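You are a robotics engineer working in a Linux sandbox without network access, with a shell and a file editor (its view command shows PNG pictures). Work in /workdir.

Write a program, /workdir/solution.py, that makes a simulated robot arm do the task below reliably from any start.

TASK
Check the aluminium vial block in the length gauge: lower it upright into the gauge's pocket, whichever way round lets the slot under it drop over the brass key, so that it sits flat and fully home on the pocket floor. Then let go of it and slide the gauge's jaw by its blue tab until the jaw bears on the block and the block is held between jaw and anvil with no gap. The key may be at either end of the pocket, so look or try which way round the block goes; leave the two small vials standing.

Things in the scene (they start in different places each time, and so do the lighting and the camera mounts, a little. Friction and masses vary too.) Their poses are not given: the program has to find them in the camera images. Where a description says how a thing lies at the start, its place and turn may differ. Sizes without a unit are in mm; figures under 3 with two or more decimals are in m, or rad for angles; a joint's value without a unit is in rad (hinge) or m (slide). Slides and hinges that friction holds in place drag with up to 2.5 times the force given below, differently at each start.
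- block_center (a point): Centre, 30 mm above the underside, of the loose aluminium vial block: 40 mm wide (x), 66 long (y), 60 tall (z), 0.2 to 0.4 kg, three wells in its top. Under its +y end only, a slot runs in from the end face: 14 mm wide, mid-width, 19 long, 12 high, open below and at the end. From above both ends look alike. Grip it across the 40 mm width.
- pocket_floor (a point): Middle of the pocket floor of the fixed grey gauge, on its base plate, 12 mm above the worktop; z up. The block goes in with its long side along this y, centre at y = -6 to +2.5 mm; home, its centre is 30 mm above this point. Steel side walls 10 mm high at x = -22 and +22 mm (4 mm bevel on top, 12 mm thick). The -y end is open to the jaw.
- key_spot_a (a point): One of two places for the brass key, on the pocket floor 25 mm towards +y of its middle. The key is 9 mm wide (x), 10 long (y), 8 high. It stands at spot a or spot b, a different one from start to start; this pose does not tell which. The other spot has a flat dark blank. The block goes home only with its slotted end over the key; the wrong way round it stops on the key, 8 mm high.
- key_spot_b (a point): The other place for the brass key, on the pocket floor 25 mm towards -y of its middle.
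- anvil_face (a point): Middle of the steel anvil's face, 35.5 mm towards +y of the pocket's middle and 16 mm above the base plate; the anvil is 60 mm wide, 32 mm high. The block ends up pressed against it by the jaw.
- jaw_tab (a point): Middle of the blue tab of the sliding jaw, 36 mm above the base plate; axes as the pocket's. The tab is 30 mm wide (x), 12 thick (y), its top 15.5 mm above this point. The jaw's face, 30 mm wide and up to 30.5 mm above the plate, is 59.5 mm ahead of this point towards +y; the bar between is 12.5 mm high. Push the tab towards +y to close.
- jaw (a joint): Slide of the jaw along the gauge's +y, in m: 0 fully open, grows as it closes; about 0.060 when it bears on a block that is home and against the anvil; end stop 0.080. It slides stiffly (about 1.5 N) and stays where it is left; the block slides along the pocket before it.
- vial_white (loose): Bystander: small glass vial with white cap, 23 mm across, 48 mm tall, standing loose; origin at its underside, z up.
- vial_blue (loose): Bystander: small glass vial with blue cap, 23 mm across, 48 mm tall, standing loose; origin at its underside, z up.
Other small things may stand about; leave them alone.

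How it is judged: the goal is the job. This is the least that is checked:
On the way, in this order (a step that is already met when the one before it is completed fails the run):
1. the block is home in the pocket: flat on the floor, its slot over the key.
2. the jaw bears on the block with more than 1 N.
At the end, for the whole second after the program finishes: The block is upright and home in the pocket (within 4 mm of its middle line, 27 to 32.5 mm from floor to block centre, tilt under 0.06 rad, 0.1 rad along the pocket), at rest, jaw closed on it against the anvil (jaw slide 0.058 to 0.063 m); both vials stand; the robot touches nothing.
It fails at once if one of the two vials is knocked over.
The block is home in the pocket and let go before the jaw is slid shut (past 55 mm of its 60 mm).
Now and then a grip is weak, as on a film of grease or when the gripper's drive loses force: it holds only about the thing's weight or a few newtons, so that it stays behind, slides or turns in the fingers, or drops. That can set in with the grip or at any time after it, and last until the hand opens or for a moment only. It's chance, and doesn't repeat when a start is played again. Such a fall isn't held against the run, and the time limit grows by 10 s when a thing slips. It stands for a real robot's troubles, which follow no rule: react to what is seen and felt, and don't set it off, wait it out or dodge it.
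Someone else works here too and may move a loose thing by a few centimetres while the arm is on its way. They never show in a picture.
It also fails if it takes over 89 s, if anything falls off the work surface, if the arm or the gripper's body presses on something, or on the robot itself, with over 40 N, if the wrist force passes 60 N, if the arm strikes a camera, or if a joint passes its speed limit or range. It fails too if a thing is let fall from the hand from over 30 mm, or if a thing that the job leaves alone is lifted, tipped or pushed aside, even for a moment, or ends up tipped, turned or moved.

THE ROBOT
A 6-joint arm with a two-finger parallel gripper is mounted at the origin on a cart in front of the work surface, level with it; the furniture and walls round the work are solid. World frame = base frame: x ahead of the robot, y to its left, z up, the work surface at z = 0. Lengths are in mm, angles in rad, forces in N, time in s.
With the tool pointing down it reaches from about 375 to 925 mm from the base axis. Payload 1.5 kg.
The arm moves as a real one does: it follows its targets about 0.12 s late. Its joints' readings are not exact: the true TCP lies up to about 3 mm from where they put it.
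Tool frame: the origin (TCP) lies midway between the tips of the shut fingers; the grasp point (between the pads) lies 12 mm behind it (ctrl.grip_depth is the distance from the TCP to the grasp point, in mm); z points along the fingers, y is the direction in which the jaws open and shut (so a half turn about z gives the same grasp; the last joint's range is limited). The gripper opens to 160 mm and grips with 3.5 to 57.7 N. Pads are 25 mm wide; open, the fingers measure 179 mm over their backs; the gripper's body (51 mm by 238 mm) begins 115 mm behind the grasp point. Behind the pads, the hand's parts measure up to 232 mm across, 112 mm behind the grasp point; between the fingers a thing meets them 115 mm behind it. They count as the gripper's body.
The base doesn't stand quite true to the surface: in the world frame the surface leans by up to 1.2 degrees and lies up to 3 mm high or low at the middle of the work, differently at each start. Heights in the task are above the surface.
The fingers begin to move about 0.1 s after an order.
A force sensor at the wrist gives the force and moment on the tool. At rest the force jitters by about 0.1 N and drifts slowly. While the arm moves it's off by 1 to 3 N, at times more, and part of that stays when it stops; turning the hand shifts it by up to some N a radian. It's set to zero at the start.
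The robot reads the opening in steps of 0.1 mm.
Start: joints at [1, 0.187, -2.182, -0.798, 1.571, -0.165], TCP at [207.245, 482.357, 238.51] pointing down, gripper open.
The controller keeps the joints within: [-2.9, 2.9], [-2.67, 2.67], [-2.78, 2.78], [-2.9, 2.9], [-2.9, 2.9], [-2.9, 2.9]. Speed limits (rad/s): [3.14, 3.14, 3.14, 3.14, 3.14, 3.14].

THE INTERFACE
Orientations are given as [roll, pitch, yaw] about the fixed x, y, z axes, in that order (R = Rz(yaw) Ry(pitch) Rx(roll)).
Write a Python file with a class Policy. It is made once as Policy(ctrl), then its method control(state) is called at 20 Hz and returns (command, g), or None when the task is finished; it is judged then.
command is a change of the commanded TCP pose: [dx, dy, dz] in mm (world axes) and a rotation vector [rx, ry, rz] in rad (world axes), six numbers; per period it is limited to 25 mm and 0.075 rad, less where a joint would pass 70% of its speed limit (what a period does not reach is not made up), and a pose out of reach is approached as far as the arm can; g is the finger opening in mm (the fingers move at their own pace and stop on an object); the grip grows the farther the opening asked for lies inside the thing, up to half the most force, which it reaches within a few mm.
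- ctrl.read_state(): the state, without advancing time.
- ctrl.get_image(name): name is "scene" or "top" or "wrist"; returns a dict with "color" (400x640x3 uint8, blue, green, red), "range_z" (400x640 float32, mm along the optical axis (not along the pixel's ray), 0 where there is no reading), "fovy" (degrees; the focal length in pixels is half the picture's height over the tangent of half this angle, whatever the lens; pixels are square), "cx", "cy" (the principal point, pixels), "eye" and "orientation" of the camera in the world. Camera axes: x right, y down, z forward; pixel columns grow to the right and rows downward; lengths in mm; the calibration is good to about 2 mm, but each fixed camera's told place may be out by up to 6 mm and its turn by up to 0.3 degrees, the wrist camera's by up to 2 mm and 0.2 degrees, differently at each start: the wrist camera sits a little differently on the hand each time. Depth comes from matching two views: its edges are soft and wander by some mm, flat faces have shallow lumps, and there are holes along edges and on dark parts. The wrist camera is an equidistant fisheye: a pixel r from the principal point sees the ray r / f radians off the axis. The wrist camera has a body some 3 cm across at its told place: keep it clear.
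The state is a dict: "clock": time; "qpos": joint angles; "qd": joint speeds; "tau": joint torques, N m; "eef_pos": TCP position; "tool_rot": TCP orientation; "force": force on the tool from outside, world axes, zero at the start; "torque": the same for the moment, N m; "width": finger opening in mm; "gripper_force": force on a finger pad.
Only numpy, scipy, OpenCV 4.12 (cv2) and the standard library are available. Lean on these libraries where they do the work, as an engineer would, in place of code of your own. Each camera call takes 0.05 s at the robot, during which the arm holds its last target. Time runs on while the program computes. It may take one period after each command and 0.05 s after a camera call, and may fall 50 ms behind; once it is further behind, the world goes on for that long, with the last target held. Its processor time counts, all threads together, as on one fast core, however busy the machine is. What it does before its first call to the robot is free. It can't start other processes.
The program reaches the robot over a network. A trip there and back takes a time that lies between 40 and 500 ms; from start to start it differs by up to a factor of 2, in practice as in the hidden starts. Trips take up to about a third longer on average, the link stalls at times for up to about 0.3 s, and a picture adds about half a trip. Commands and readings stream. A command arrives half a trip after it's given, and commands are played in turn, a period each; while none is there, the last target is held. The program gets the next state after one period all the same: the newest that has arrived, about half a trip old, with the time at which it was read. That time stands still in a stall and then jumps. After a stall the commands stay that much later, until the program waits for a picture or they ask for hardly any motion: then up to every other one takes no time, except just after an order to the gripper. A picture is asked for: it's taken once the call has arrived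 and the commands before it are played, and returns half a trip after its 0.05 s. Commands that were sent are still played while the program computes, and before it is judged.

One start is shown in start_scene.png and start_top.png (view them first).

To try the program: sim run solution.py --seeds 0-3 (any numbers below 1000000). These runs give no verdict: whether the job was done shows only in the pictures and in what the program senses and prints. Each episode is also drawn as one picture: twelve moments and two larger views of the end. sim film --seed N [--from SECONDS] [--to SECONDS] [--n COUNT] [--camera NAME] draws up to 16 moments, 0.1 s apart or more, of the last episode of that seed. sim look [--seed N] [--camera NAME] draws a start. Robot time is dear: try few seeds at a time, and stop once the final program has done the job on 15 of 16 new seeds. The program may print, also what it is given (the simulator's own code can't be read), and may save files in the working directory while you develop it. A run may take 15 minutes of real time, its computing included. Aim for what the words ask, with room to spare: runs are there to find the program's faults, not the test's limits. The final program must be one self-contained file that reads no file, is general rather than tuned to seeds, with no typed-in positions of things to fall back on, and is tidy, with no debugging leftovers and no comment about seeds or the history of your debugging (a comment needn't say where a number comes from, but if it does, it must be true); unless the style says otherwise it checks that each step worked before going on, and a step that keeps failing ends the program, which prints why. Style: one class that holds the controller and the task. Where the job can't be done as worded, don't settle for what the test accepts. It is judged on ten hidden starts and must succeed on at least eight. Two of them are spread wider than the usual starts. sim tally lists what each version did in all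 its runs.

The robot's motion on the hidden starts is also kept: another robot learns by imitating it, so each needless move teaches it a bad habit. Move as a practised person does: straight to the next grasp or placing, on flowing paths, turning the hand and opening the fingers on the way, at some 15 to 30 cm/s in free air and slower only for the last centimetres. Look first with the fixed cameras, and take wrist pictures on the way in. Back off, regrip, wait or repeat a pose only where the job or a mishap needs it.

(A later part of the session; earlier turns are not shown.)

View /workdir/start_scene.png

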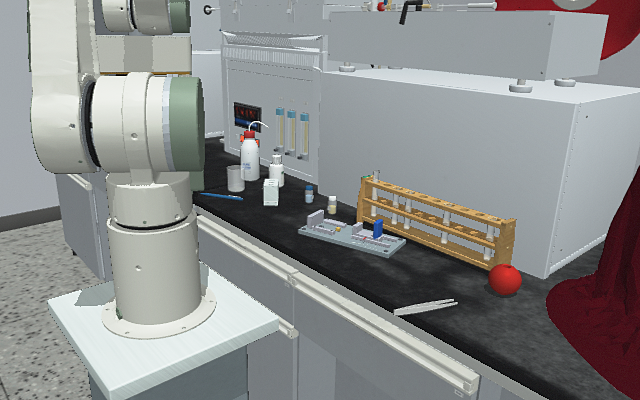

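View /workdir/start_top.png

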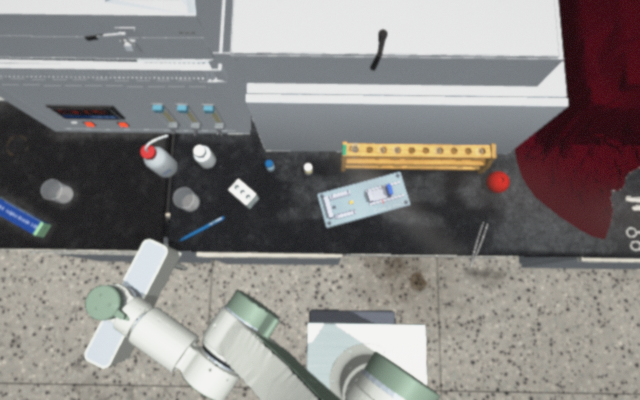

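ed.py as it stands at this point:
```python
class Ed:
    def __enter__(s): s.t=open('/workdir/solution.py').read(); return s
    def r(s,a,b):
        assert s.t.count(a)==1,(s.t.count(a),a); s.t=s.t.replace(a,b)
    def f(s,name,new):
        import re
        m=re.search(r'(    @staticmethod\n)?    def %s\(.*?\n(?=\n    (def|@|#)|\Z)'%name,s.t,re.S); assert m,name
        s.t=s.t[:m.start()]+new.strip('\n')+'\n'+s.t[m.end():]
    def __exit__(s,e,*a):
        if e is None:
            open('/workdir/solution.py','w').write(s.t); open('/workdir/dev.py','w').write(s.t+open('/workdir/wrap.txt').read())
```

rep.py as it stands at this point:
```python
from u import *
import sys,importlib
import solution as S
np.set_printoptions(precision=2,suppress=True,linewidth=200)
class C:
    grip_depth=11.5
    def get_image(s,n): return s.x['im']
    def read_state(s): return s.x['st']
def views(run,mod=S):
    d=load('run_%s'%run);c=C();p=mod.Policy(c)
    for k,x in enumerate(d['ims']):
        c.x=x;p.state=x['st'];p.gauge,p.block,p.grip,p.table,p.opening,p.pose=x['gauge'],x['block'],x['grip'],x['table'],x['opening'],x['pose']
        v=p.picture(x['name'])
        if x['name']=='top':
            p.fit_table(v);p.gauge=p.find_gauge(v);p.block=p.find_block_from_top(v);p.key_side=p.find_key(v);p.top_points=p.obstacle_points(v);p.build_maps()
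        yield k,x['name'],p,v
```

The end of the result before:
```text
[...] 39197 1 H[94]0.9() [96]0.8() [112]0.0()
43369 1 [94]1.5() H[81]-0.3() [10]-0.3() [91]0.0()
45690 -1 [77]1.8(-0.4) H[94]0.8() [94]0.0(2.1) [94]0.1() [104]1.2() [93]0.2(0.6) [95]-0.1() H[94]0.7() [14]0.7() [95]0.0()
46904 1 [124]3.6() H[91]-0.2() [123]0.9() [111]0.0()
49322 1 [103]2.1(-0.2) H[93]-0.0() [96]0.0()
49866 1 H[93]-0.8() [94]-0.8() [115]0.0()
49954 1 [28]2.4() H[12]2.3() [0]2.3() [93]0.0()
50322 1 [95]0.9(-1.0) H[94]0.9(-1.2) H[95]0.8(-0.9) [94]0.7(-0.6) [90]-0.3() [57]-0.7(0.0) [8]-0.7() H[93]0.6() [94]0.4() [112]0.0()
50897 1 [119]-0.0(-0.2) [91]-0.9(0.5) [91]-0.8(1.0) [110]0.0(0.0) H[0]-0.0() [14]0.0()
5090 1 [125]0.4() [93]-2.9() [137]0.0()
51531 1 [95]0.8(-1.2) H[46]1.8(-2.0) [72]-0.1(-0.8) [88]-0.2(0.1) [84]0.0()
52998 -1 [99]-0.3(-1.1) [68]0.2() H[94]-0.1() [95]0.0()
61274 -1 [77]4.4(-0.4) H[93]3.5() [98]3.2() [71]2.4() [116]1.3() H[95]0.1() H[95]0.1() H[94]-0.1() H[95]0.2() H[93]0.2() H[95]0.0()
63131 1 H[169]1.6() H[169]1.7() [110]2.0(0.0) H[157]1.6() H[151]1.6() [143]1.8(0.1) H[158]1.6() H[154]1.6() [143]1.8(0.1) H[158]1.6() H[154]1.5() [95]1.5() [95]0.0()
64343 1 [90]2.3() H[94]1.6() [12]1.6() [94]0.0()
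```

```bash
cd /workdir; python3 - <<'E'
from ed import Ed
with Ed() as e:
    e.r("middle < 0.65 *","middle < 0.78 *")
    e.r("  # neither end of the plate is in view, so go by the key spot","  # neither end of the plate is in view")
    e.r("            gauge[:3, 3] += self.key_spot_shift","            if self.grip is not None:  # the block does not cover the key spot yet\n                gauge[:3, 3] += self.key_spot_shift")
E
python3 - <<'E'
from rep import *
import glob
for f in sorted(glob.glob('data/run_*')):
    r=f[9:-4];o=[];G=[]
    for k,n,p,v in views(r):
        if k==0: g=p.gauge
        if n=='wrist' and k>2:
            p.gauge=g;p.update_gauge(v);g=p.gauge;G.append(g);fo=p.fit_outline(v,g,S.PLATE_LOW,S.PLATE_HIGH,(2,))[1]
            g2=g.copy();g2[:3,3]-=5*g[:3,1]
            o.append(('H' if p.grip is not None else '',fo,p.key_spot_shift(v,g2)))
    s=' '.join('%s[%.0f]%.1f(%s)'%(s,fo[0],p.to_local(G[-1],g[:3,3])[1],'%.1f'%(sh-5) if sh else '') for (s,fo,sh),g in zip(o,G) if fo[1]>45 and s and (sh or fo[0]<25))
    if s:print(r,p.key_side,s)
E
awk 'length>120' solution.py
```

```text
15007 -1 H[16]-0.0()
28932 -1 H[10]0.9(0.1)
38497 1 H[14]0.5(0.0)
49954 1 H[12]2.3()
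50322 1 H[94]0.9(-1.1) H[95]0.8(-0.9)
50897 1 H[0]-0.0()
51531 1 H[46]1.8(-2.0)
```

```bash
cd /workdir; python3 - <<'E'
from rep import *
for k,n,p,v in views(49954):
    if k==4:
        p.update_gauge(v);ys=np.arange(-22,22.1,2);px=p.project(v,p.to_world(p.gauge,p.grid([-10,0,10],ys-25,[0]))).reshape(-1,3,2)
        print(np.c_[ys,p.sample(v.color[...,0].astype('f4'),px),p.sample(v.height,px)].round())
E
```

```text
[[-22. 118. 119. 120.  12.  12.  12.]
 [-20. 117. 122. 120.  12.  12.  11.]
 [-18. 120. 121. 121.  12.  12.  11.]
 [-16. 120. 120. 120.  13.  12.  11.]
 [-14. 118. 118. 120.  12.  12.  12.]
 [-12. 121. 119. 121.  12.  12.  11.]
 [-10. 119. 121. 123.  13.  12.  11.]
 [ -8. 120. 140. 139.  13.  12.  12.]
 [ -6. 121. 119. 206.  12.  12.  12.]
 [ -4. 120. 120. 205.  13.  12.  12.]
 [ -2. 121. 119. 206.  13.  12.  12.]
 [  0. 121. 121. 205.  12.  12.  12.]
 [  2. 121. 128. 205.  12.  13.  12.]
 [  4. 121. 196. 206.  11.  13.  12.]
 [  6. 122. 204. 201.  12.  12.  11.]
 [  8. 120. 202. 202.  12.  12.  12.]
 [ 10. 121. 202. 203.  12.  12.  12.]
 [ 12. 119. 201. 204.  12.  11.  12.]
 [ 14. 123. 201. 203.  13.  12.  12.]
 [ 16. 121. 201. 207.  13.  12.  12.]
 [ 18. 121. 203. 211.  12.  12.  12.]
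 [ 20. 121. 202. 211.  12.  12.  12.]
 [ 22. 119. 201. 208.  12.  12.  12.]]
```

```bash
cd /workdir; python3 - <<'E'
from ed import Ed
with Ed() as e:
    e.r('''            stops += 1
            if height < KEY_HEIGHT + 4 and''','''            stops += 1
            if height > 2 * WALL_HEIGHT:  # it caught the anvil, which is nearer than it seemed
                self.gauge[:3, 3] -= 3 * self.gauge[:3, 1]
            elif height < KEY_HEIGHT + 4 and''')
E
for s in 200-203 204-207 208-211 212-215; do sim run solution.py --seeds $s | grep -v drawn; done
```

```text
seed 200: ran (15.41 s, 0.57 s of it while the program computed)
  peaks (forces smoothed over 0.04 s; joint_speed as a share of its limit): {'wrist_N': 23.09, 'joint_speed': 0.52}
  printed:
    The block is home: 1.5 mm off the middle line, its centre 30.0 mm above the floor.
    Done: the jaw bears on the block at a slide of 61.3 mm.
seed 201: ran (14.32 s, 0.45 s of it while the program computed)
  peaks (forces smoothed over 0.04 s; joint_speed as a share of its limit): {'wrist_N': 23.72, 'joint_speed': 0.26}
  printed:
    The block is home: 1.0 mm off the middle line, its centre 29.6 mm above the floor.
    Done: the jaw bears on the block at a slide of 59.9 mm.
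seed 202: ran (14.82 s, 0.39 s of it while the program computed)
  peaks (forces smoothed over 0.04 s; joint_speed as a share of its limit): {'wrist_N': 21.59, 'joint_speed': 0.36}
  printed:
    The block is home: 0.9 mm off the middle line, its centre 29.9 mm above the floor.
    Done: the jaw bears on the block at a slide of 59.8 mm.
seed 203: ran (14.53 s, 0.56 s of it while the program computed)
  peaks (forces smoothed over 0.04 s; joint_speed as a share of its limit): {'wrist_N': 20.09, 'joint_speed': 0.33}; upsets: ['vial_block was moved 23 mm at 2.2 s']
  printed:
    The block is home: 0.7 mm off the middle line, its centre 29.9 mm above the floor.
    Done: the jaw bears on the block at a slide of 60.9 mm.
4 run
seed 204: ran (21.54 s, 0.82 s of it while the program computed)
  peaks (forces smoothed over 0.04 s; joint_speed as a share of its limit): {'wrist_N': 23.21, 'joint_speed': 0.48}
  printed:
    The block is home: 1.2 mm off the middle line, its centre 29.7 mm above the floor.
    Done: the jaw bears on the block at a slide of 60.7 mm.
seed 205: ran (4.53 s, 0.33 s of it while the program computed)
  peaks (forces smoothed over 0.04 s; joint_speed as a share of its limit): {'wrist_N': 4.27, 'joint_speed': 0.19}; upsets: ['vial_block was moved 21 mm at 2.1 s']
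  printed:
    Giving up: the hand has no room to grip the block and seat it
seed 206: ran (14.45 s, 0.33 s of it while the program computed)
  peaks (forces smoothed over 0.04 s; joint_speed as a share of its limit): {'wrist_N': 32.33, 'joint_speed': 0.3}; upsets: ['vial_block was moved 22 mm at 1.7 s']
  printed:
    The block is home: 0.7 mm off the middle line, its centre 29.8 mm above the floor.
    Done: the jaw bears on the block at a slide of 60.7 mm.
seed 207: ran (16.07 s, 0.43 s of it while the program computed)
  peaks (forces smoothed over 0.04 s; joint_speed as a share of its limit): {'wrist_N': 28.0, 'joint_speed': 0.66}; upsets: ['vial_block was moved 16 mm at 2.1 s']
  printed:
    The block is home: 1.4 mm off the middle line, its centre 29.9 mm above the floor.
    Done: the jaw bears on the block at a slide of 60.5 mm.
4 run
seed 208: ran (14.39 s, 0.58 s of it while the program computed)
  peaks (forces smoothed over 0.04 s; joint_speed as a share of its limit): {'wrist_N': 29.24, 'joint_speed': 0.55}
  printed:
    The block is home: 1.3 mm off the middle line, its centre 29.8 mm above the floor.
    Done: the jaw bears on the block at a slide of 60.8 mm.
seed 209: ran (15.97 s, 0.66 s of it while the program computed)
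  peaks (forces smoothed over 0.04 s; joint_speed as a share of its limit): {'wrist_N': 22.02, 'joint_speed': 0.33}
  printed:
    The block is home: 0.9 mm off the middle line, its centre 29.7 mm above the floor.
    Done: the jaw bears on the block at a slide of 60.2 mm.
seed 210: ran (15.35 s, 0.58 s of it while the program computed)
  peaks (forces smoothed over 0.04 s; joint_speed as a share of its limit): {'wrist_N': 22.83, 'joint_speed': 0.36}; upsets: ['vial_block was moved 23 mm at 2.4 s']
  printed:
    The block is home: 1.1 mm off the middle line, its centre 29.5 mm above the floor.
    Done: the jaw bears on the block at a slide of 59.9 mm.
seed 211: ran (16.54 s, 0.47 s of it while the program computed)
  peaks (forces smoothed over 0.04 s; joint_speed as a share of its limit): {'wrist_N': 25.25, 'joint_speed': 0.54}; upsets: ['vial_block was moved 22 mm at 2.6 s']
  printed:
    The block is home: 1.7 mm off the middle line, its centre 29.7 mm above the floor.
    Done: the jaw bears on the block at a slide of 61.0 mm.
4 run
seed 212: ran (13.52 s, 0.55 s of it while the program computed)
  peaks (forces smoothed over 0.04 s; joint_speed as a share of its limit): {'wrist_N': 23.42, 'joint_speed': 0.27}
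  printed:
    The block is home: 0.7 mm off the middle line, its centre 29.7 mm above the floor.
    Done: the jaw bears on the block at a slide of 60.6 mm.
seed 213: ran (14.57 s, 0.86 s of it while the program computed)
  peaks (forces smoothed over 0.04 s; joint_speed as a share of its limit): {'wrist_N': 20.28, 'joint_speed': 0.54}
  printed:
    The hand has no room for a grip across the width; seating the block by its ends.
    The block is home: 1.1 mm off the middle line, its centre 29.5 mm above the floor.
    Done: the jaw bears on the block at a slide of 60.5 mm.
seed 214: ran (7.59 s, 0.79 s of it while the program computed)
  peaks (forces smoothed over 0.04 s; joint_speed as a share of its limit): {'wrist_N': 2.24, 'joint_speed': 0.39}; upsets: ['vial_block was moved 24 mm at 2.3 s']
  printed:
    Giving up: the hand has no room to grip the block and seat it
seed 215: ran (15.47 s, 0.69 s of it while the program computed)
  peaks (forces smoothed over 0.04 s; joint_speed as a share of its limit): {'wrist_N': 34.19, 'joint_speed': 0.35}; upsets: ['vial_block was moved 25 mm at 1.8 s']
  printed:
    The block is home: 1.3 mm off the middle line, its centre 29.6 mm above the floor.
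    Done: the jaw bears on the block at a slide of 60.5 mm.
4 run
```

```bash
cd /workdir; cat solution.py
```

```bash
cd /workdir; cat wrap.txt rep.py ed.py t7.py show.py; ls -t data | head -20; sim tally | tail -30
```

```text
"""Seat the vial block in the length gauge, slot over the key, and slide the jaw shut.

Lengths are in mm, angles in rad, forces in N. Frames are 4x4 matrices. A hand pose is the vector
[x, y, z, yaw, lean_x, lean_y]: the hand points down, is turned by yaw and is then leant about its own
x and y axes, so that poses can be blended and yaw never wraps past the last joint's range.
"""
import itertools
from types import SimpleNamespace

import cv2
import numpy as np
from scipy import ndimage
from scipy.interpolate import BSpline
from scipy.spatial.transform import Rotation

cv2.setNumThreads(1)

X, Y, Z = np.eye(3)

# Robot
PERIOD = 0.05
START_TARGET = np.array([207.245, 482.357, 238.51])  # the reading at the start sags below the target
WRIST_TO_TCP, SHOULDER_OFFSET = 275.0, 86.3
PAD_HALF_WIDTH = 12.5
WRIST_HALF_VIEW = 0.63  # from the wrist camera's axis to the top of its picture
MIN_WRIST_RADIUS, MAX_LAST_JOINT = 380.0, 2.78
SPEED, ACCELERATION, MM_PER_RAD = 270.0, 750.0, 195.0
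BUMP_FORCE, FIRM_GRIP = 13.0, 22.0
MAX_LEAD = 4.0  # how far the target may run ahead of the hand where it may land; about 11 N per mm

# Block, in its own frame (origin at its centre, wells towards +z, the slot under either y end)
BLOCK_HALF = np.array([20.0, 33.0, 30.0])
WELL_PITCH = 20.5
SLOT_HALF_WIDTH, SLOT_LENGTH = 7.0, 19.0

# Gauge, in the frame of the pocket floor
PLATE_HEIGHT = 12.0
PLATE_LOW, PLATE_HIGH = np.array([-50.0, -184.0]), np.array([50.0, 61.0])
KEY_Y, KEY_HEIGHT = 25.0, 8.0
SEAT_Y = -1.75
WALL_HEIGHT, ANVIL_HEIGHT = 10.0, 32.0
TAB_TOP, TAB_HALF_THICKNESS = 51.5, 6.0
TAB_OPEN_Y, TAB_SHUT_Y = -150.0, -90.0
PUSH_HEIGHT = 26.0  # of the finger tips while they push the tab

# Height map of the obstacles, and the clearances that it resolves
MAP_ORIGIN, MAP_CELL, MAP_SHAPE = np.array([200.0, -700.0]), 2.0, (320, 750)
MARGINS = np.arange(2.0, 20.0, 2.0)


class Policy:
    """The task is a generator that yields one command per period; a step that keeps failing raises why."""

    def __init__(self, ctrl):
        self.ctrl = ctrl
        self.state = None
        self.pose = None            # commanded hand pose
        self.opening = 160.0        # commanded finger opening
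        self.rays = {}              # pixel rays of each camera
        self.camera_in_hand = None
        self.table = None           # z = table @ (x, y, 1)
        self.table_edge = None
        self.gauge = None
        self.key_side = None        # +1: spot a, -1: spot b
        self.tab_y = None
        self.block = None           # last known frame of the block
        self.slot_evidence = 0.0    # > 0: the slot is under the +y end of self.block
        self.grasp = None           # the grasp in use
        self.grip = None            # frame of the block in the hand while it is held
        self.top_points = None      # obstacles (x, y, height) as the top camera saw them
        self.wrist_points = np.empty((0, 3))
        self.maps = None
        self.steps = self.task()

    def control(self, state):
        self.state = state
        if self.grip is not None and self.holding():
            self.block = self.sensed_tool() @ self.grip
        try:
            return next(self.steps), self.opening
        except StopIteration:
            print(f"Done: the jaw bears on the block at a slide of {self.tab_y - TAB_OPEN_Y:.1f} mm.")
        except RuntimeError as failure:
            print(f"Giving up: {failure}")
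        return None

    # ------------------------------------------------------------------ the task

    def task(self):
        self.survey()
        in_view = False
        for _ in range(8):
            yield from self.pick(in_view)
            if self.grasp.spot is not None:
                yield from self.set_down(self.grasp.spot)
            else:
                yield from self.insert()
            yield from self.let_go()
            yield from self.search_block()
            in_view = True
            if self.block_is_home():
                break
        else:
            raise RuntimeError("the block would not go home in the pocket")
        x, _, z = self.to_local(self.gauge, self.block[:3, 3])
        print(f"The block is home: {x:.1f} mm off the middle line, its centre {z:.1f} mm above the floor.")
        yield from self.close_jaw()

    def survey(self):
        """Find everything from the start pose."""
        self.pose = np.r_[START_TARGET, self.state["tool_rot"][2], 0.0, 0.0]
        for _ in range(3):
            top = self.picture("top")
            self.fit_table(top)
            self.gauge, self.block = self.find_gauge(top), self.find_block_from_top(top)
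            if self.gauge is not None and self.block is not None:
                break
        else:
            raise RuntimeError("the top camera does not show both the gauge and the block")
        self.key_side = self.find_key(top)
        self.top_points = self.obstacle_points(top)
        self.build_maps()
        for name in ("scene", "wrist"):
            self.slot_evidence += self.judge_slot(self.picture(name), self.block)

    def pick(self, in_view):
        """Grip the block; in_view says that the wrist camera has only just located it."""
        for _ in range(8):
            grasp = self.grasp = self.choose_grasp()
            goal = self.pose_of(self.block @ grasp.frame)
            hover = goal + [0, 0, grasp.depth + 40, 0, 0, 0]
            offset = np.hypot(*(goal - self.pose)[:2]) + 60 * np.linalg.norm((goal - self.pose)[3:])
            if not in_view or offset > (75 if self.pose[2] > self.block_top() + 20 else 10):
                yield from self.clear_block()
                self.opening = grasp.opening
                yield from self.follow(self.route(hover, sink=25))
                yield from self.search_block()
                in_view = True
                continue
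            in_view = False
            self.opening = grasp.opening
            path = self.drop_path(goal, grasp.depth + 15)
            if not (yield from self.follow(path, slow=(grasp.depth + 5, 120))):
                print("The fingers met something on the way down.")
                continue
            self.opening = grasp.width - 10
            yield from self.wait(1.5, lambda: self.state["gripper_force"] > 2 or not self.holding())
            yield from self.wait(0.3, self.firm)
            if self.firm() and abs(self.state["width"] - grasp.width) < 3:
                self.grip = np.linalg.inv(grasp.frame)
                return
            print("The grip did not take.")
            yield from self.let_go()
            yield from self.search_block()
            in_view = True
        raise RuntimeError("could not grip the block")

    def insert(self):
        """Carry the block to the pocket and lower it. Ends with the block resting somewhere, or lost."""
        if self.grasp.width > 2 * BLOCK_HALF[0]:
            print("The hand has no room for a grip across the width; seating the block by its ends.")
        stops, seen = 0, False

        def grip_failing():
            return not self.firm() and not self.over_gauge(self.pose[:3], 20)

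        for _ in range(6):
            end = 1 if self.slot_evidence * self.key_side >= 0 else -1
            hover = self.pocket_hover(end)
            if hover is None:
                print("With this grip the hand has no room at the pocket.")
                break
            rise = ANVIL_HEIGHT if self.over_gauge(self.pose[:3]) else 15
            arrived = yield from self.follow(self.route(hover, rise=rise), stop=grip_failing)
            weak = grip_failing()
            seen = self.holding() and (self.look_in_hand() or self.look_in_hand())
            if not self.holding():
                print("The block slipped out of the fingers.")
                return
            seat = self.seat_pose(end)
            if weak or not seen or not self.grip_is_sound(seat):
                print("The grip has gone weak." if weak else "The block has shifted too far in the fingers.")
                break
            if not arrived:
                print("The carry was interrupted; going on from here.")
                continue
            height = yield from self.lower(seat, WALL_HEIGHT)
            if not self.holding() or height < KEY_HEIGHT / 2:
                return
            print(f"The block stopped {height:.1f} mm above the pocket floor.")
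            stops += 1
            if height > 2 * WALL_HEIGHT:  # it caught the anvil, which is nearer than it seemed
                self.gauge[:3, 3] -= 3 * self.gauge[:3, 1]
            elif height < KEY_HEIGHT + 4 and (stops > 1 or abs(self.slot_evidence) < 3):
                self.slot_evidence, stops = -3.0 * end * self.key_side, 0
        else:
            raise RuntimeError("the block keeps stopping above the pocket floor")
        held = self.frame_of(self.pose) @ self.grip
        yield from self.set_down(self.free_spot(held, self.grip, self.up_face(held)), doubt=5 if seen else 25)

    def set_down(self, spot, doubt=2):
        """Stand the held block on a free spot of the worktop; it may hang lower than thought by doubt."""
        if spot is None:
            raise RuntimeError("there is no free spot to stand the block on")
        goal = self.pose_of(spot @ np.linalg.inv(self.grip))
        above = goal + [0, 0, doubt + 12, 0, 0, 0]
        if np.hypot(*(goal - self.pose)[:2]) > 5 or np.linalg.norm((goal - self.pose)[3:]) > 0.15:
            rise = ANVIL_HEIGHT if self.over_gauge(self.pose[:3]) else 15
            rise = max(0, min(rise, goal[2] + 70 - self.pose[2]))
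            yield from self.follow(self.route(above, rise=rise, sink=10))
        if self.holding():
            yield from self.lower(goal, doubt)

    def lower(self, goal, first_touch):
        """Lower the held block until it rests on something; returns how far above the goal that is.

        From first_touch above the goal, the target waits for the hand, which bounds the landing force.
        """
        rest = self.state["force"][2]
        entry = goal + [0, 0, first_touch, 0, 0, 0]
        if self.pose[2] > entry[2] + 1:
            path = self.drop_path(entry, ANVIL_HEIGHT + 4 - first_touch)
            if not (yield from self.follow(path, slow=(20, 70), end_speed=20)):
                return self.state["eef_pos"][2] - goal[2]
        for _ in range(int(6 / PERIOD)):
            lowest = goal[2] - (7 if self.firm() else 1.5)  # a weak grip slides instead of pressing
            if self.state["force"][2] - rest > 4.5 or not self.holding() or self.pose[2] < lowest:
                break
            floor = min(self.state["eef_pos"][2], entry[2]) - MAX_LEAD
            speed = 20 if self.pose[2] > goal[2] + 0.5 else 4
            drop = np.clip(self.pose[2] - floor, 2 * PERIOD, speed * PERIOD)
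            yield self.step_to(self.pose - [0, 0, drop, 0, 0, 0])
        yield from self.ease_off(Z)
        return self.state["eef_pos"][2] - goal[2]

    def let_go(self):
        self.grip = None
        self.opening = min(self.grasp.opening, self.grasp.width + 20)
        yield from self.wait(1.0, lambda: self.state["width"] > self.grasp.width + 3)

    def clear_block(self):
        """Raise the fingers straight up if they are still beside the block."""
        rise = self.block_top() + 12 - self.pose[2]
        if np.hypot(*(self.pose[:2] - self.block[:2, 3])) < 70 and rise > 5:
            yield from self.follow(self.spline([self.pose, self.pose + [0, 0, rise, 0, 0, 0]]))

    def block_top(self):
        return self.block[2, 3] + np.abs(self.block[2, :3]) @ BLOCK_HALF

    def search_block(self):
        """Locate the loose block with the wrist camera, from higher up if it is not in sight."""
        for height in (None, 140, 210):
            if height is not None:
                yield from self.clear_block()
                self.opening = 110.0
                above = np.r_[self.block[:2, 3], self.table_z(self.block[:3, 3]) + height, self.pose[3], 0, 0]
                yield from self.follow(self.route(self.backed_off(above, self.hand_points(self.opening), 14)))
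            if self.look_at_block():
                return
        raise RuntimeError("the block is not to be seen anywhere near where it was last")

    def block_is_home(self):
        local = np.linalg.inv(self.gauge) @ self.block
        x, y, z = local[:3, 3]
        inside = abs(x) < 4 and -12 < y < 5 and abs(local[1, 1]) > np.cos(0.1)
        if inside and 33 < z < 41 and abs(local[2, 0]) < 0.05 and local[2, 2] > 0.9:  # it rests on the key
            self.slot_evidence = -3.0 * np.sign(local[1, 1]) * self.key_side
        return inside and abs(z - BLOCK_HALF[2]) < 2.5 and local[2, 2] > np.cos(0.06)

    def close_jaw(self):
        """Push the jaw shut, then check that it bore on the block and stands where it should."""
        for force in (11.0, 18.0, 25.0):
            pressed = yield from self.push_tab(force)
            yield from self.withdraw()
            view = self.picture("wrist")
            self.update_gauge(view)
            self.tab_y = self.find_tab(view, self.gauge)
            if self.tab_y is None:
                raise RuntimeError("the jaw's tab is not to be seen after the push")
            if pressed and abs(self.tab_y - TAB_SHUT_Y) < 2.5:
                return
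            print(f"The jaw is {TAB_SHUT_Y - self.tab_y:.1f} mm from shut; pushing again.")
        raise RuntimeError("the jaw would not close on the block")

    def push_tab(self, force):
        """Swing over the tab and push it with the side of the shut fingers; True if the force was reached."""
        along = self.gauge[:3, 1]
        ahead, reach = np.r_[along, 0, 0, 0], TAB_HALF_THICKNESS + PAD_HALF_WIDTH
        behind, shut = self.push_poses(self.tab_y - reach - 14, TAB_SHUT_Y - reach)
        over = behind + [0, 0, TAB_TOP + 14 - PUSH_HEIGHT, 0, 0, 0]
        rise = max(self.block_top() + 8 - self.pose[2], 0)
        path = self.route(over, rise=rise, tail=[behind, behind + 12 * ahead, shut - 3 * ahead])
        rest = self.state["force"] @ along

        def bearing():
            return rest - self.state["force"] @ along > force

        def shut_fingers_past_block():
            _, y, z = self.to_local(self.gauge, self.pose[:3])
            if z > TAB_TOP + 4 and y < -BLOCK_HALF[1] - PAD_HALF_WIDTH:
                self.opening = 0.0

        yield from self.follow(path, slow=(TAB_SHUT_Y - self.tab_y + 8, 70), end_speed=15, bump=force + 5,
                               stop=bearing, on_the_way=shut_fingers_past_block)
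        if self.to_local(self.gauge, self.pose[:3])[2] < TAB_TOP - 10:
            yield from self.creep(15 * along, 20, bearing)
        return bearing()

    def withdraw(self):
        """Leave the tab backwards and rise, opening the fingers so that the camera sees between them."""
        start, ahead = self.pose, np.r_[self.gauge[:3, 1], 0, 0, 0]
        back = start - 24 * ahead

        def open_fingers_off_tab():
            if (start - self.pose) @ ahead > 16:
< truncated lines 316-957 >
...ef find_key(self, view):
        yellow = cv2.cvtColor(view.color, cv2.COLOR_BGR2LAB)[..., 2].astype(np.float32)
        patch = self.grid([-4, 0, 4], [-4, 0, 4], [KEY_HEIGHT])
        a, b = (self.sample(yellow, self.project(view, self.to_world(self.gauge, patch + [0, y, 0]))).mean()
                for y in (KEY_Y, -KEY_Y))
        return 1 if a > b else -1

    def key_spot_shift(self, view, gauge):
        """How far along the gauge spot b shows from where it should; 0 unless it shows whole.

        The brass key and the dark blank are both much less blue than the floor beside them.
        """
        ys = np.arange(-22, 22.1, 0.25)
        probes = self.grid([-10, 0, 10], ys - KEY_Y, [KEY_HEIGHT / 2 if self.key_side < 0 else 0])
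        pixels = self.project(view, self.to_world(gauge, probes)).reshape(len(ys), 3, 2)
        left, middle, right = self.sample(view.color[..., 0].astype(np.float32), pixels).T
        hidden = (self.sample(view.height, pixels) > PLATE_HEIGHT + 15).any(axis=1)
        labels, _ = ndimage.label(middle < 0.78 * np.minimum(left, right))
        for (run,) in ndimage.find_objects(labels):
            whole = run.start > 8 and run.stop < len(ys) - 8 and not hidden[run.start - 8:run.stop + 8].any()
            if whole and 7 < np.ptp(ys[run]) < 20:
                return ys[run].mean()
        return 0.0

    def update_gauge(self, view):
        """Refit the worktop and the gauge in a wrist picture; the top camera's points shift along."""
        self.fit_table(view)
        guess = self.table_frame(self.gauge[:2, 3], np.arctan2(self.gauge[1, 0], self.gauge[0, 0]), PLATE_HEIGHT)
        gauge, (ends, sides) = self.fit_outline(view, guess, PLATE_LOW, PLATE_HIGH, (20, 8, 3, 2))
        if sides < 45:
            gauge = guess
        elif ends < 25:  # neither end of the plate is in view
            gauge[:3, 3] += self.to_local(gauge, guess[:3, 3])[1] * gauge[:3, 1]
            if self.grip is not None:  # the block does not cover the key spot yet
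                gauge[:3, 3] += self.key_spot_shift(view, gauge) * gauge[:3, 1]
        self.top_points[:, :2] += gauge[:2, 3] - self.gauge[:2, 3]
        self.gauge = gauge

    # ------------------------------------------------------------------ the block

    def find_block_from_top(self, view):
        """Try the block's top face on everything about as high as it; +y is either end."""
        height, brightness = np.nan_to_num(view.height, nan=2 * BLOCK_HALF[2]), np.log(view.gray + 20)
        level = (height > 45) & (height < 72)
        labels, _ = ndimage.label(level & (view.gray > 70) & (view.points[..., 0] > self.table_edge), np.ones((3, 3)))
        level = level.astype(np.float32)
        inner, outer = (np.vstack([self.grid([-20 - m, 20 + m], np.linspace(-28, 28, 6), [0]),
                                   self.grid([-14, 0, 14], [-33 - m, 33 + m], [0])]) for m in (-4, 4))
        turns = Rotation.from_euler("z", np.arange(0, np.pi, 0.1)[:, None]).as_matrix()
        shifts = self.grid(np.arange(-12, 13, 3), np.arange(-12, 13, 3), [0])
        trials = self.frame(np.repeat(turns, len(shifts), axis=0), np.tile(shifts, (len(turns), 1)))
        best, best_score = None, 0.6
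        for label in np.flatnonzero(np.bincount(labels.ravel())[1:] > 80) + 1:
            points = view.points[labels == label]
            if np.ptp(points[:, :2], axis=0).max() > 140:
                continue
            frames = self.table_frame(np.median(points, axis=0), 0, 2 * BLOCK_HALF[2]) @ trials
            inside, outside = (self.project(view, self.to_world(frames, p)) for p in (inner, outer))
            contrast = np.minimum(self.sample(brightness, inside) - self.sample(brightness, outside), 1.0)
            scores = np.nan_to_num(contrast.mean(axis=1) + self.sample(level, inside).mean(axis=1)) / 2
            if scores.max() > best_score:
                best, best_score = frames[scores.argmax()], scores.max()
        if best is None:
            return None
        top = self.fit_outline(view, best, -BLOCK_HALF[:2], BLOCK_HALF[:2], (4, 4))[0]
        return top @ self.frame(np.eye(3), -BLOCK_HALF[2] * Z)

    def flat_faces(self, view, near, radius):
        """Bright rectangles that face more or less upwards: (frame with y along the long side, sides)."""
        saturation = cv2.cvtColor(view.color, cv2.COLOR_BGR2HSV)[..., 1]
        plain = (view.gray > 55) & (saturation < 70) & ~view.surely_hand
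        smooth = cv2.morphologyEx(view.depth, cv2.MORPH_GRADIENT, np.ones((3, 3), np.uint8)) < 5
        mask = plain & smooth & (view.height > 32) & (view.height < 260)
        mask &= np.hypot(view.points[..., 0] - near[0], view.points[..., 1] - near[1]) < radius
        labels, _ = ndimage.label(mask)
        for label, window in enumerate(ndimage.find_objects(labels), 1):
            points = view.points[window][labels[window] == label].astype(float)
            area = len(points) * (np.linalg.norm(points[0] - view.frame[:3, 3]) / view.focal) ** 2
            origin, normal = self.top_plane(points) if 300 < area < 12000 else (None, None)
            if normal is None:
                continue
            window = tuple(slice(max(0, part.start - 60), part.stop + 60) for part in window)
            parts, _ = ndimage.label(plain[window] & (np.abs((view.points[window] - origin) @ normal) < 2.5))
            votes = np.bincount(parts[labels[window] == label], minlength=2)
            face = np.zeros_like(mask)
            face[window] = ndimage.binary_opening(ndimage.binary_fill_holes(parts == 1 + votes[1:].argmax()))
            if face.sum() < 50:
                continue
            lean = Rotation.align_vectors([normal], [Z])[0].as_matrix()
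            spots = ((self.on_plane(view, face, origin, normal) - origin) @ lean)[:, :2].astype(np.float32)
            centre, size, angle = cv2.minAreaRect(spots)
            if cv2.contourArea(cv2.convexHull(spots)) > 0.83 * size[0] * size[1]:
                turn = Rotation.from_euler("z", angle + (90 if size[0] > size[1] else 0), degrees=True).as_matrix()
                yield self.frame(lean @ turn, origin + lean @ np.r_[centre, 0]), np.sort(size)

    def find_block(self, view, earlier, radius):
        """The block in a wrist picture, with any face up; turned like the earlier frame as far as that is open."""
        best, best_error = None, 9.0
        for face, size in self.flat_faces(view, earlier[:3, 3], radius):
            for short, long in ((X, Y), (X, Z), (Z, Y)):
                axes = np.array([short, long, np.cross(short, long)])
                half = np.abs(axes) @ BLOCK_HALF
                error = np.abs(size - 2 * half[:2] + 1).sum()
                if error > 16:
                    continue
                fitted = self.fit_outline(view, face, -half[:2], half[:2], (3.5, 2))[0]
                block = fitted @ self.frame(axes, -half[2] * Z)
                if self.grip is None and not self.over_gauge(face[:3, 3], 35):  # it should rest on the worktop
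                    error += min(abs(face[2, 3] - 2 * half[2] - self.table_z(face[:3, 3])), 4)
                if axes[2, 2]:  # only the wells tell the top from an end for sure
                    error += {True: -6, None: 0, False: 2}[self.sees_wells(view, block)]
                if error < best_error:
                    best, best_error = block, error
        if best is None:
            return None
        options = [best @ np.diag([a, b, a * b, 1.0]) for a in (1, -1) for b in (1, -1)]
        wells = self.sees_wells(view, best)
        if wells is not None:
            options = [block for block in options if (self.to_local(block, view.frame[:3, 3])[2] > 0) == wells]
        return max(options, key=lambda block: np.sum(block[:3, :3] * earlier[:3, :3]))

    def sees_wells(self, view, block):
        """Whether the block's top or bottom, whichever faces the camera, has wells; None if it cannot be told."""
        eye = self.to_local(block, view.frame[:3, 3])
        if abs(eye[2]) - BLOCK_HALF[2] < 0.25 * np.linalg.norm(eye):
            return None
        gaps = []
        for xs in ([-3, 0, 3], [-13, 13]):
            spots = self.grid(xs, WELL_PITCH * np.arange(-1, 2), [np.sign(eye[2]) * BLOCK_HALF[2]])
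            probes = self.to_world(block, spots)
            depth = self.sample(np.where(view.depth > 0, view.depth, np.nan), self.project(view, probes))
            gap = depth - self.to_local(view.frame, probes)[:, 2]
            gaps.append(gap[gap > -8])
        if min(map(len, gaps)) < 3 or abs(np.median(gaps[1])) > 6:
            return None
        return bool(np.median(gaps[0]) - np.median(gaps[1]) > 2.5)

    @staticmethod
    def top_plane(points):
        """A point and the normal of the upward plane that holds most of the points."""
        random = np.random.default_rng(0)
        points = points[random.permutation(len(points))[:600]]
        a, b, c = points[random.integers(len(points), size=(3, 80))]
        normals = np.cross(b - a, c - a)
        normals /= np.linalg.norm(normals, axis=1, keepdims=True) + 1e-9
        close = np.abs(points @ normals.T - np.sum(a * normals, axis=1)) < 1.0
        close &= np.abs(normals[:, 2]) > 0.6
        close = close[:, close.sum(axis=0).argmax()]
        if close.sum() < 30:
            return None, None
        for _ in range(3):
            origin = points[close].mean(axis=0)
            normal = np.linalg.svd(points[close] - origin, full_matrices=False)[2][2]
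            close = np.abs((points - origin) @ normal) < 1.0
        return origin, normal * np.sign(normal[2])

    def look_at_block(self):
        view = self.picture("wrist")
        self.update_gauge(view)
        block = self.find_block(view, self.block, 220)
        if block is None:
            return False
        if block[:3, 1] @ self.block[:3, 1] < 0.5:  # it has turned too far to know its ends apart
            self.slot_evidence = 0.0
        self.block = block
        level = self.table_frame(block[:2, 3], np.arctan2(block[1, 0], block[0, 0]), BLOCK_HALF[2])
        if abs(block[2, 3] - level[2, 3]) < 3 and block[:3, 2] @ level[:3, 2] > np.cos(0.06):
            level[:2, 3] += BLOCK_HALF[2] * (block[:2, 2] - level[:2, 2])
            self.block = level  # it stands on the worktop, which gives the truer normal
            self.slot_evidence += self.judge_slot(view, self.block)
        self.update_obstacles(view)
        return True

    def look_in_hand(self):
        """Measure the gauge and the held block in one picture, so that the camera's errors cancel."""
        view = self.picture("wrist")
        self.update_gauge(view)
        block = self.find_block(view, view.tool @ self.grip, 90)
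        if block is None:
            return False
        self.block, seen = block, np.linalg.inv(view.tool) @ block
        if abs(seen[1, 3]) > 8 or seen[1, :3] @ self.grip[1, :3] < 0.97:
            return False
        # The pads keep the block square; it can only slide and swing between them.
        swing = Rotation.from_matrix(seen[:3, :3] @ self.grip[:3, :3].T).as_rotvec()[1]
        rotation = Rotation.from_euler("y", swing if abs(swing) > 0.03 else 0).as_matrix() @ self.grip[:3, :3]
        self.grip = self.frame(rotation, seen[:3, 3] + BLOCK_HALF[2] * (seen[:3, 2] - rotation[:, 2]))
        self.update_obstacles(view)
        return True

    def judge_slot(self, view, block):
        """Evidence that the slot is under the block's +y end, from the end face turned to the camera.

        Through the slot one sees the dark worktop, where a closed end is as bright as beside it.
        """
        eye = self.to_local(block, view.frame[:3, 3])
        end = np.sign(eye[1])
        spots = self.grid(np.linspace(-6, 6, 13), [end * BLOCK_HALF[1]], np.linspace(1, 11, 11) - BLOCK_HALF[2])
        rays = spots - eye
        floor = spots + rays * ((-BLOCK_HALF[2] - spots[:, 2]) / rays[:, 2])[:, None]
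        spots = spots[(np.abs(floor[:, 0]) < SLOT_HALF_WIDTH) & (end * floor[:, 1] > BLOCK_HALF[1] - SLOT_LENGTH)]
        corners = self.to_world(block, self.grid([-1, 0, 1], [-1, 0, 1], [-1, 1]) * BLOCK_HALF)
        in_sight = self.sample(view.hand.astype(np.float32), self.project(view, corners)) < 0.5
        if abs(eye[1]) < BLOCK_HALF[1] + 10 or len(spots) < 10 or in_sight.mean() < 0.5:
            return 0.0
        pixels = self.project(view, self.to_world(block, spots))
        area = cv2.contourArea(cv2.convexHull(pixels.astype(np.float32)))
        shift = self.outline_shift(view, block)
        values = []
        for side in (0, -13, 13):
            probes = self.to_world(block, spots + [side, 0, 0])
            pixels = self.project(view, probes) + shift
            gap = self.to_local(view.frame, probes)[:, 2] - self.sample(view.depth, pixels)
            gap[self.sample((view.depth == 0).astype(np.float32), pixels) > 0] = 0
            if not np.mean(gap < (25 if view.fisheye else 60)) > 0.8:
                return 0.0
            values.append(self.sample(view.gray, pixels).mean())
        darkness = 1 - values[0] / min(values[1:])
        verdict = np.clip((darkness - 0.12) / 0.12, -1, 1)
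        weight = area if verdict > 0 else area - 1.5  # a slot that shows on a pixel or so is easily missed
        return end * verdict * np.clip(weight, 0, 8)

    def outline_shift(self, view, block):
        """The shift in pixels that lays the block's visible edges on the picture's."""
        eye = self.to_local(block, view.frame[:3, 3])
        pixels, normals, rim = [], [], []
        for axis, a, b in itertools.product(range(3), (-1, 1), (-1, 1)):
            first, second = (axis + 1) % 3, (axis + 2) % 3
            facing = int(a * eye[first] > BLOCK_HALF[first]) + int(b * eye[second] > BLOCK_HALF[second])
            if facing == 0:
                continue
            line = np.zeros((9, 3))
            line[:, axis], line[:, first], line[:, second] = np.linspace(-0.8, 0.8, 9), a, b
            line = self.project(view, self.to_world(block, line * BLOCK_HALF))
            normal = (line[-1] - line[0])[::-1] * [1, -1]
            normal *= np.sign(normal @ (line[4] - self.project(view, block[:3, 3]))) / (np.linalg.norm(normal) + 1e-9)
            pixels.append(line)
            normals.append(np.tile(normal, (9, 1)))
            rim.append(np.full(9, facing == 1))
        pixels, normals, rim = (np.concatenate(parts) for parts in (pixels, normals, rim))
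        brightness = np.log(view.gray + 20)
        best = np.zeros(2)
        for steps in (np.arange(-8.0, 9), np.arange(-1, 1.1, 0.25)):
            shifts = best + self.grid(steps, steps, [0])[:, None, :2]
            inside, outside = (self.sample(brightness, pixels + shifts + side * normals) for side in (-1, 1))
            fall = inside - outside
            score = np.nan_to_num(np.minimum(np.where(rim, fall, np.abs(fall)), 0.6)).sum(axis=1)
            best = shifts[score.argmax(), 0]
        return best
```

```text

import pickle, glob, time
np.set_printoptions(precision=2, suppress=True, linewidth=200)
Base = Policy
class Policy(Base):
    def __init__(s, ctrl):
        s.log=[]; s.ims=[]
        class C:
            grip_depth=ctrl.grip_depth
            def read_state(_): return ctrl.read_state()
            def get_image(_,n):
                im=ctrl.get_image(n); s.ims.append(dict(name=n,im=im,st=ctrl.read_state(),gauge=s.gauge,block=s.block,grip=s.grip,table=s.table,opening=s.opening,pose=s.pose)); return im
        Base.__init__(s, C())
        import os; s.id=int.from_bytes(os.urandom(2),'big')
    def P(s,*a): print('%.1f'%s.state['clock'],*a)
    def control(s, st):
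        t=time.process_time()
        try: r=Base.control(s,st)
        except Exception:
            import traceback; print(traceback.format_exc()); r=None
        s.log.append((st,s.pose.copy(),s.opening,time.process_time()-t))
        if r is None:
            print('run',s.id,'compute',[round(l[3],2) for l in s.log if l[3]>.04])
            pickle.dump(dict(log=s.log,ims=s.ims),open('/workdir/data/run_%d.pkl'%s.id,'wb'))
        return r
    def judge_slot(s,v,b):
        e=Base.judge_slot(s,v,b); print('   slot %.1f'%e,end=''); return e
    def choose_grasp(s):
        g=Base.choose_grasp(s); s.P('grasp',s.pose_of(s.block@g.frame),g.width,g.opening,g.depth,g.spot is not None,'room',s.pick_clearance(s.block,g)); return g
    def look_at_block(s):
        b,g=s.block,s.gauge; r=Base.look_at_block(s); L=np.linalg.inv(s.gauge)@s.block
        s.P('look',r,'dB',s.block[:3,3]-b[:3,3],'dG',s.gauge[:3,3]-g[:3,3],'in gauge',L[:3,3],'up',s.up_face(s.block),'yaw %.3f tilt %.3f'%(np.arcsin(L[0,1]),np.arccos(min(1,L[2,2])))); return r
    def look_in_hand(s):
        b,g=s.grip,s.gauge; r=Base.look_in_hand(s); s.P('inhand',r,'dgrip',s.grip[:3,3]-b[:3,3],'rot %.3f'%Rotation.from_matrix(s.grip[:3,:3]@b[:3,:3].T).magnitude(),'dG',s.gauge[:3,3]-g[:3,3],'ev %.1f'%s.slot_evidence); return r
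    def lower(s,*a):
        n=len(s.log); h=yield from Base.lower(s,*a); F=np.array([l[0]['force'] for l in s.log[n:]]); s.P('lowered %.1f'%h,'dF',np.abs(F-F[0]).max(0)); return h
    def find_tab(s,*a):
        r=Base.find_tab(s,*a); (s.pose[2]>90 and s.opening==70) and s.P('tab',r); return r
    def update_gauge(s,v):
        Base.update_gauge(s,v); f=Base.fit_outline(s,v,s.gauge,PLATE_LOW,PLATE_HIGH,(2,))[1]; print('   found',f.round(),end=' ')
from u import *
import sys,importlib
import solution as S
np.set_printoptions(precision=2,suppress=True,linewidth=200)
class C:
    grip_depth=11.5
    def get_image(s,n): return s.x['im']
    def read_state(s): return s.x['st']
def views(run,mod=S):
    d=load('run_%s'%run);c=C();p=mod.Policy(c)
    for k,x in enumerate(d['ims']):
        c.x=x;p.state=x['st'];p.gauge,p.block,p.grip,p.table,p.opening,p.pose=x['gauge'],x['block'],x['grip'],x['table'],x['opening'],x['pose']
        v=p.picture(x['name'])
        if x['name']=='top':
            p.fit_table(v);p.gauge=p.find_gauge(v);p.block=p.find_block_from_top(v);p.key_side=p.find_key(v);p.top_points=p.obstacle_points(v);p.build_maps()
        yield k,x['name'],p,v
class Ed:
    def __enter__(s): s.t=open('/workdir/solution.py').read(); return s
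    def r(s,a,b):
        assert s.t.count(a)==1,(s.t.count(a),a); s.t=s.t.replace(a,b)
    def f(s,name,new):
        import re
        m=re.search(r'(    @staticmethod\n)?    def %s\(.*?\n(?=\n    (def|@|#)|\Z)'%name,s.t,re.S); assert m,name
        s.t=s.t[:m.start()]+new.strip('\n')+'\n'+s.t[m.end():]
    def __exit__(s,e,*a):
        if e is None:
            open('/workdir/solution.py','w').write(s.t); open('/workdir/dev.py','w').write(s.t+open('/workdir/wrap.txt').read())
from rep import *
T=[]
for r,kk in ((5090,3),(50897,6)):
  for k,n,p,v in views(r):
    if n=='wrist' and k>2 and k<=kk:
        p.tab_y=-140;p.picture=lambda n,v=v:v;ok=p.look_at_block();del p.picture
        if k<kk: continue
        I=v.color.copy()
        for pts,c in ((p.wrist_points,(0,0,255)),(p.top_points,(0,255,0))):
            w=pts+np.outer(p.table_z(pts),[0,0,1]);L=p.to_local(p.block,w);m=np.hypot(L[:,0],L[:,1])<75;print(r,c,m.sum(),L[m][:20]+[0,0,30])
            for q in p.project(v,w[m]): cv2.circle(I,tuple(q.astype(int)),1,c,-1)
        T.append(np.hstack([I,hm(v.height,-10,120)]))
cv2.imwrite('m.png',np.vstack(T))
from u import *
import sys
np.set_printoptions(precision=2,suppress=True,linewidth=200)
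d=load('run_'+sys.argv[1]);a,b,k=[float(x) for x in sys.argv[2:5]]
for i,(st,p,g,t) in enumerate(d['log']):
    if a<=st['clock']<=b and i%k==0: print('%.2f'%st['clock'],p,st['eef_pos']-p[:3],'F',st['force'],'g',g,'%.1f %.1f'%(st['width'],st['gripper_force']))
W=[x['im']['color'] for x in d['ims'] if x['name']=='wrist'][1:]
W+=[W[0]*0]*(len(W)%2)
cv2.imwrite('m.png',np.vstack([np.hstack(W[i:i+2]) for i in range(0,len(W),2)]))
run_28932.pkl
run_35756.pkl
run_11547.pkl
run_63131.pkl
run_25744.pkl
run_49954.pkl
run_28129.pkl
run_28072.pkl
run_49866.pkl
run_17705.pkl
run_39197.pkl
run_64343.pkl
run_45690.pkl
run_46904.pkl
run_50322.pkl
run_61274.pkl
run_5090.pkl
run_51531.pkl
run_3725.pkl
run_38497.pkl
versions 1-7: 37 runs
version 8, devd.py: 1 runs, on seeds 15; peak wrist force 2 N, highest fall 0 mm, largest shift of a thing to be left alone 0 mm
version 9, devd.py: 1 runs, on seeds 16; peak wrist force 56 N, highest fall 8 mm, largest shift of a thing to be left alone 0 mm
version 10, devd.py: 1 runs, on seeds 14; peak wrist force 27 N, highest fall 12 mm, largest shift of a thing to be left alone 35 mm
version 11, devd.py: 1 runs, on seeds 15; peak wrist force 20 N, highest fall 7 mm, largest shift of a thing to be left alone 0 mm
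version 12, devd.py: 1 runs, on seeds 16; peak wrist force 27 N, highest fall 1 mm, largest shift of a thing to be left alone 0 mm
version 13, dev.py: 5 runs, on seeds 17-21; peak wrist force 24 N, highest fall 0 mm, largest shift of a thing to be left alone 0 mm
version 14, deve.py: 1 runs, on seeds 24; peak wrist force 18 N, highest fall 0 mm, largest shift of a thing to be left alone 0 mm
version 15, dev.py: 2 runs, on seeds 9,23; peak wrist force 24 N, highest fall 0 mm, largest shift of a thing to be left alone 0 mm
version 16, solution.py: 16 runs, on seeds 100-115; peak wrist force 34 N, highest fall 0 mm, largest shift of a thing to be left alone 4 mm
version 17, dev.py: 2 runs, on seeds 110,113; peak wrist force 33 N, highest fall 0 mm, largest shift of a thing to be left alone 0 mm
version 18, dev.py: 2 runs, on seeds 110,113; peak wrist force 28 N, highest fall 0 mm, largest shift of a thing to be left alone 0 mm
version 19, solution.py as it stands: 16 runs, on seeds 200-215; peak wrist force 34 N, highest fall 0 mm, largest shift of a thing to be left alone 0 mm
```

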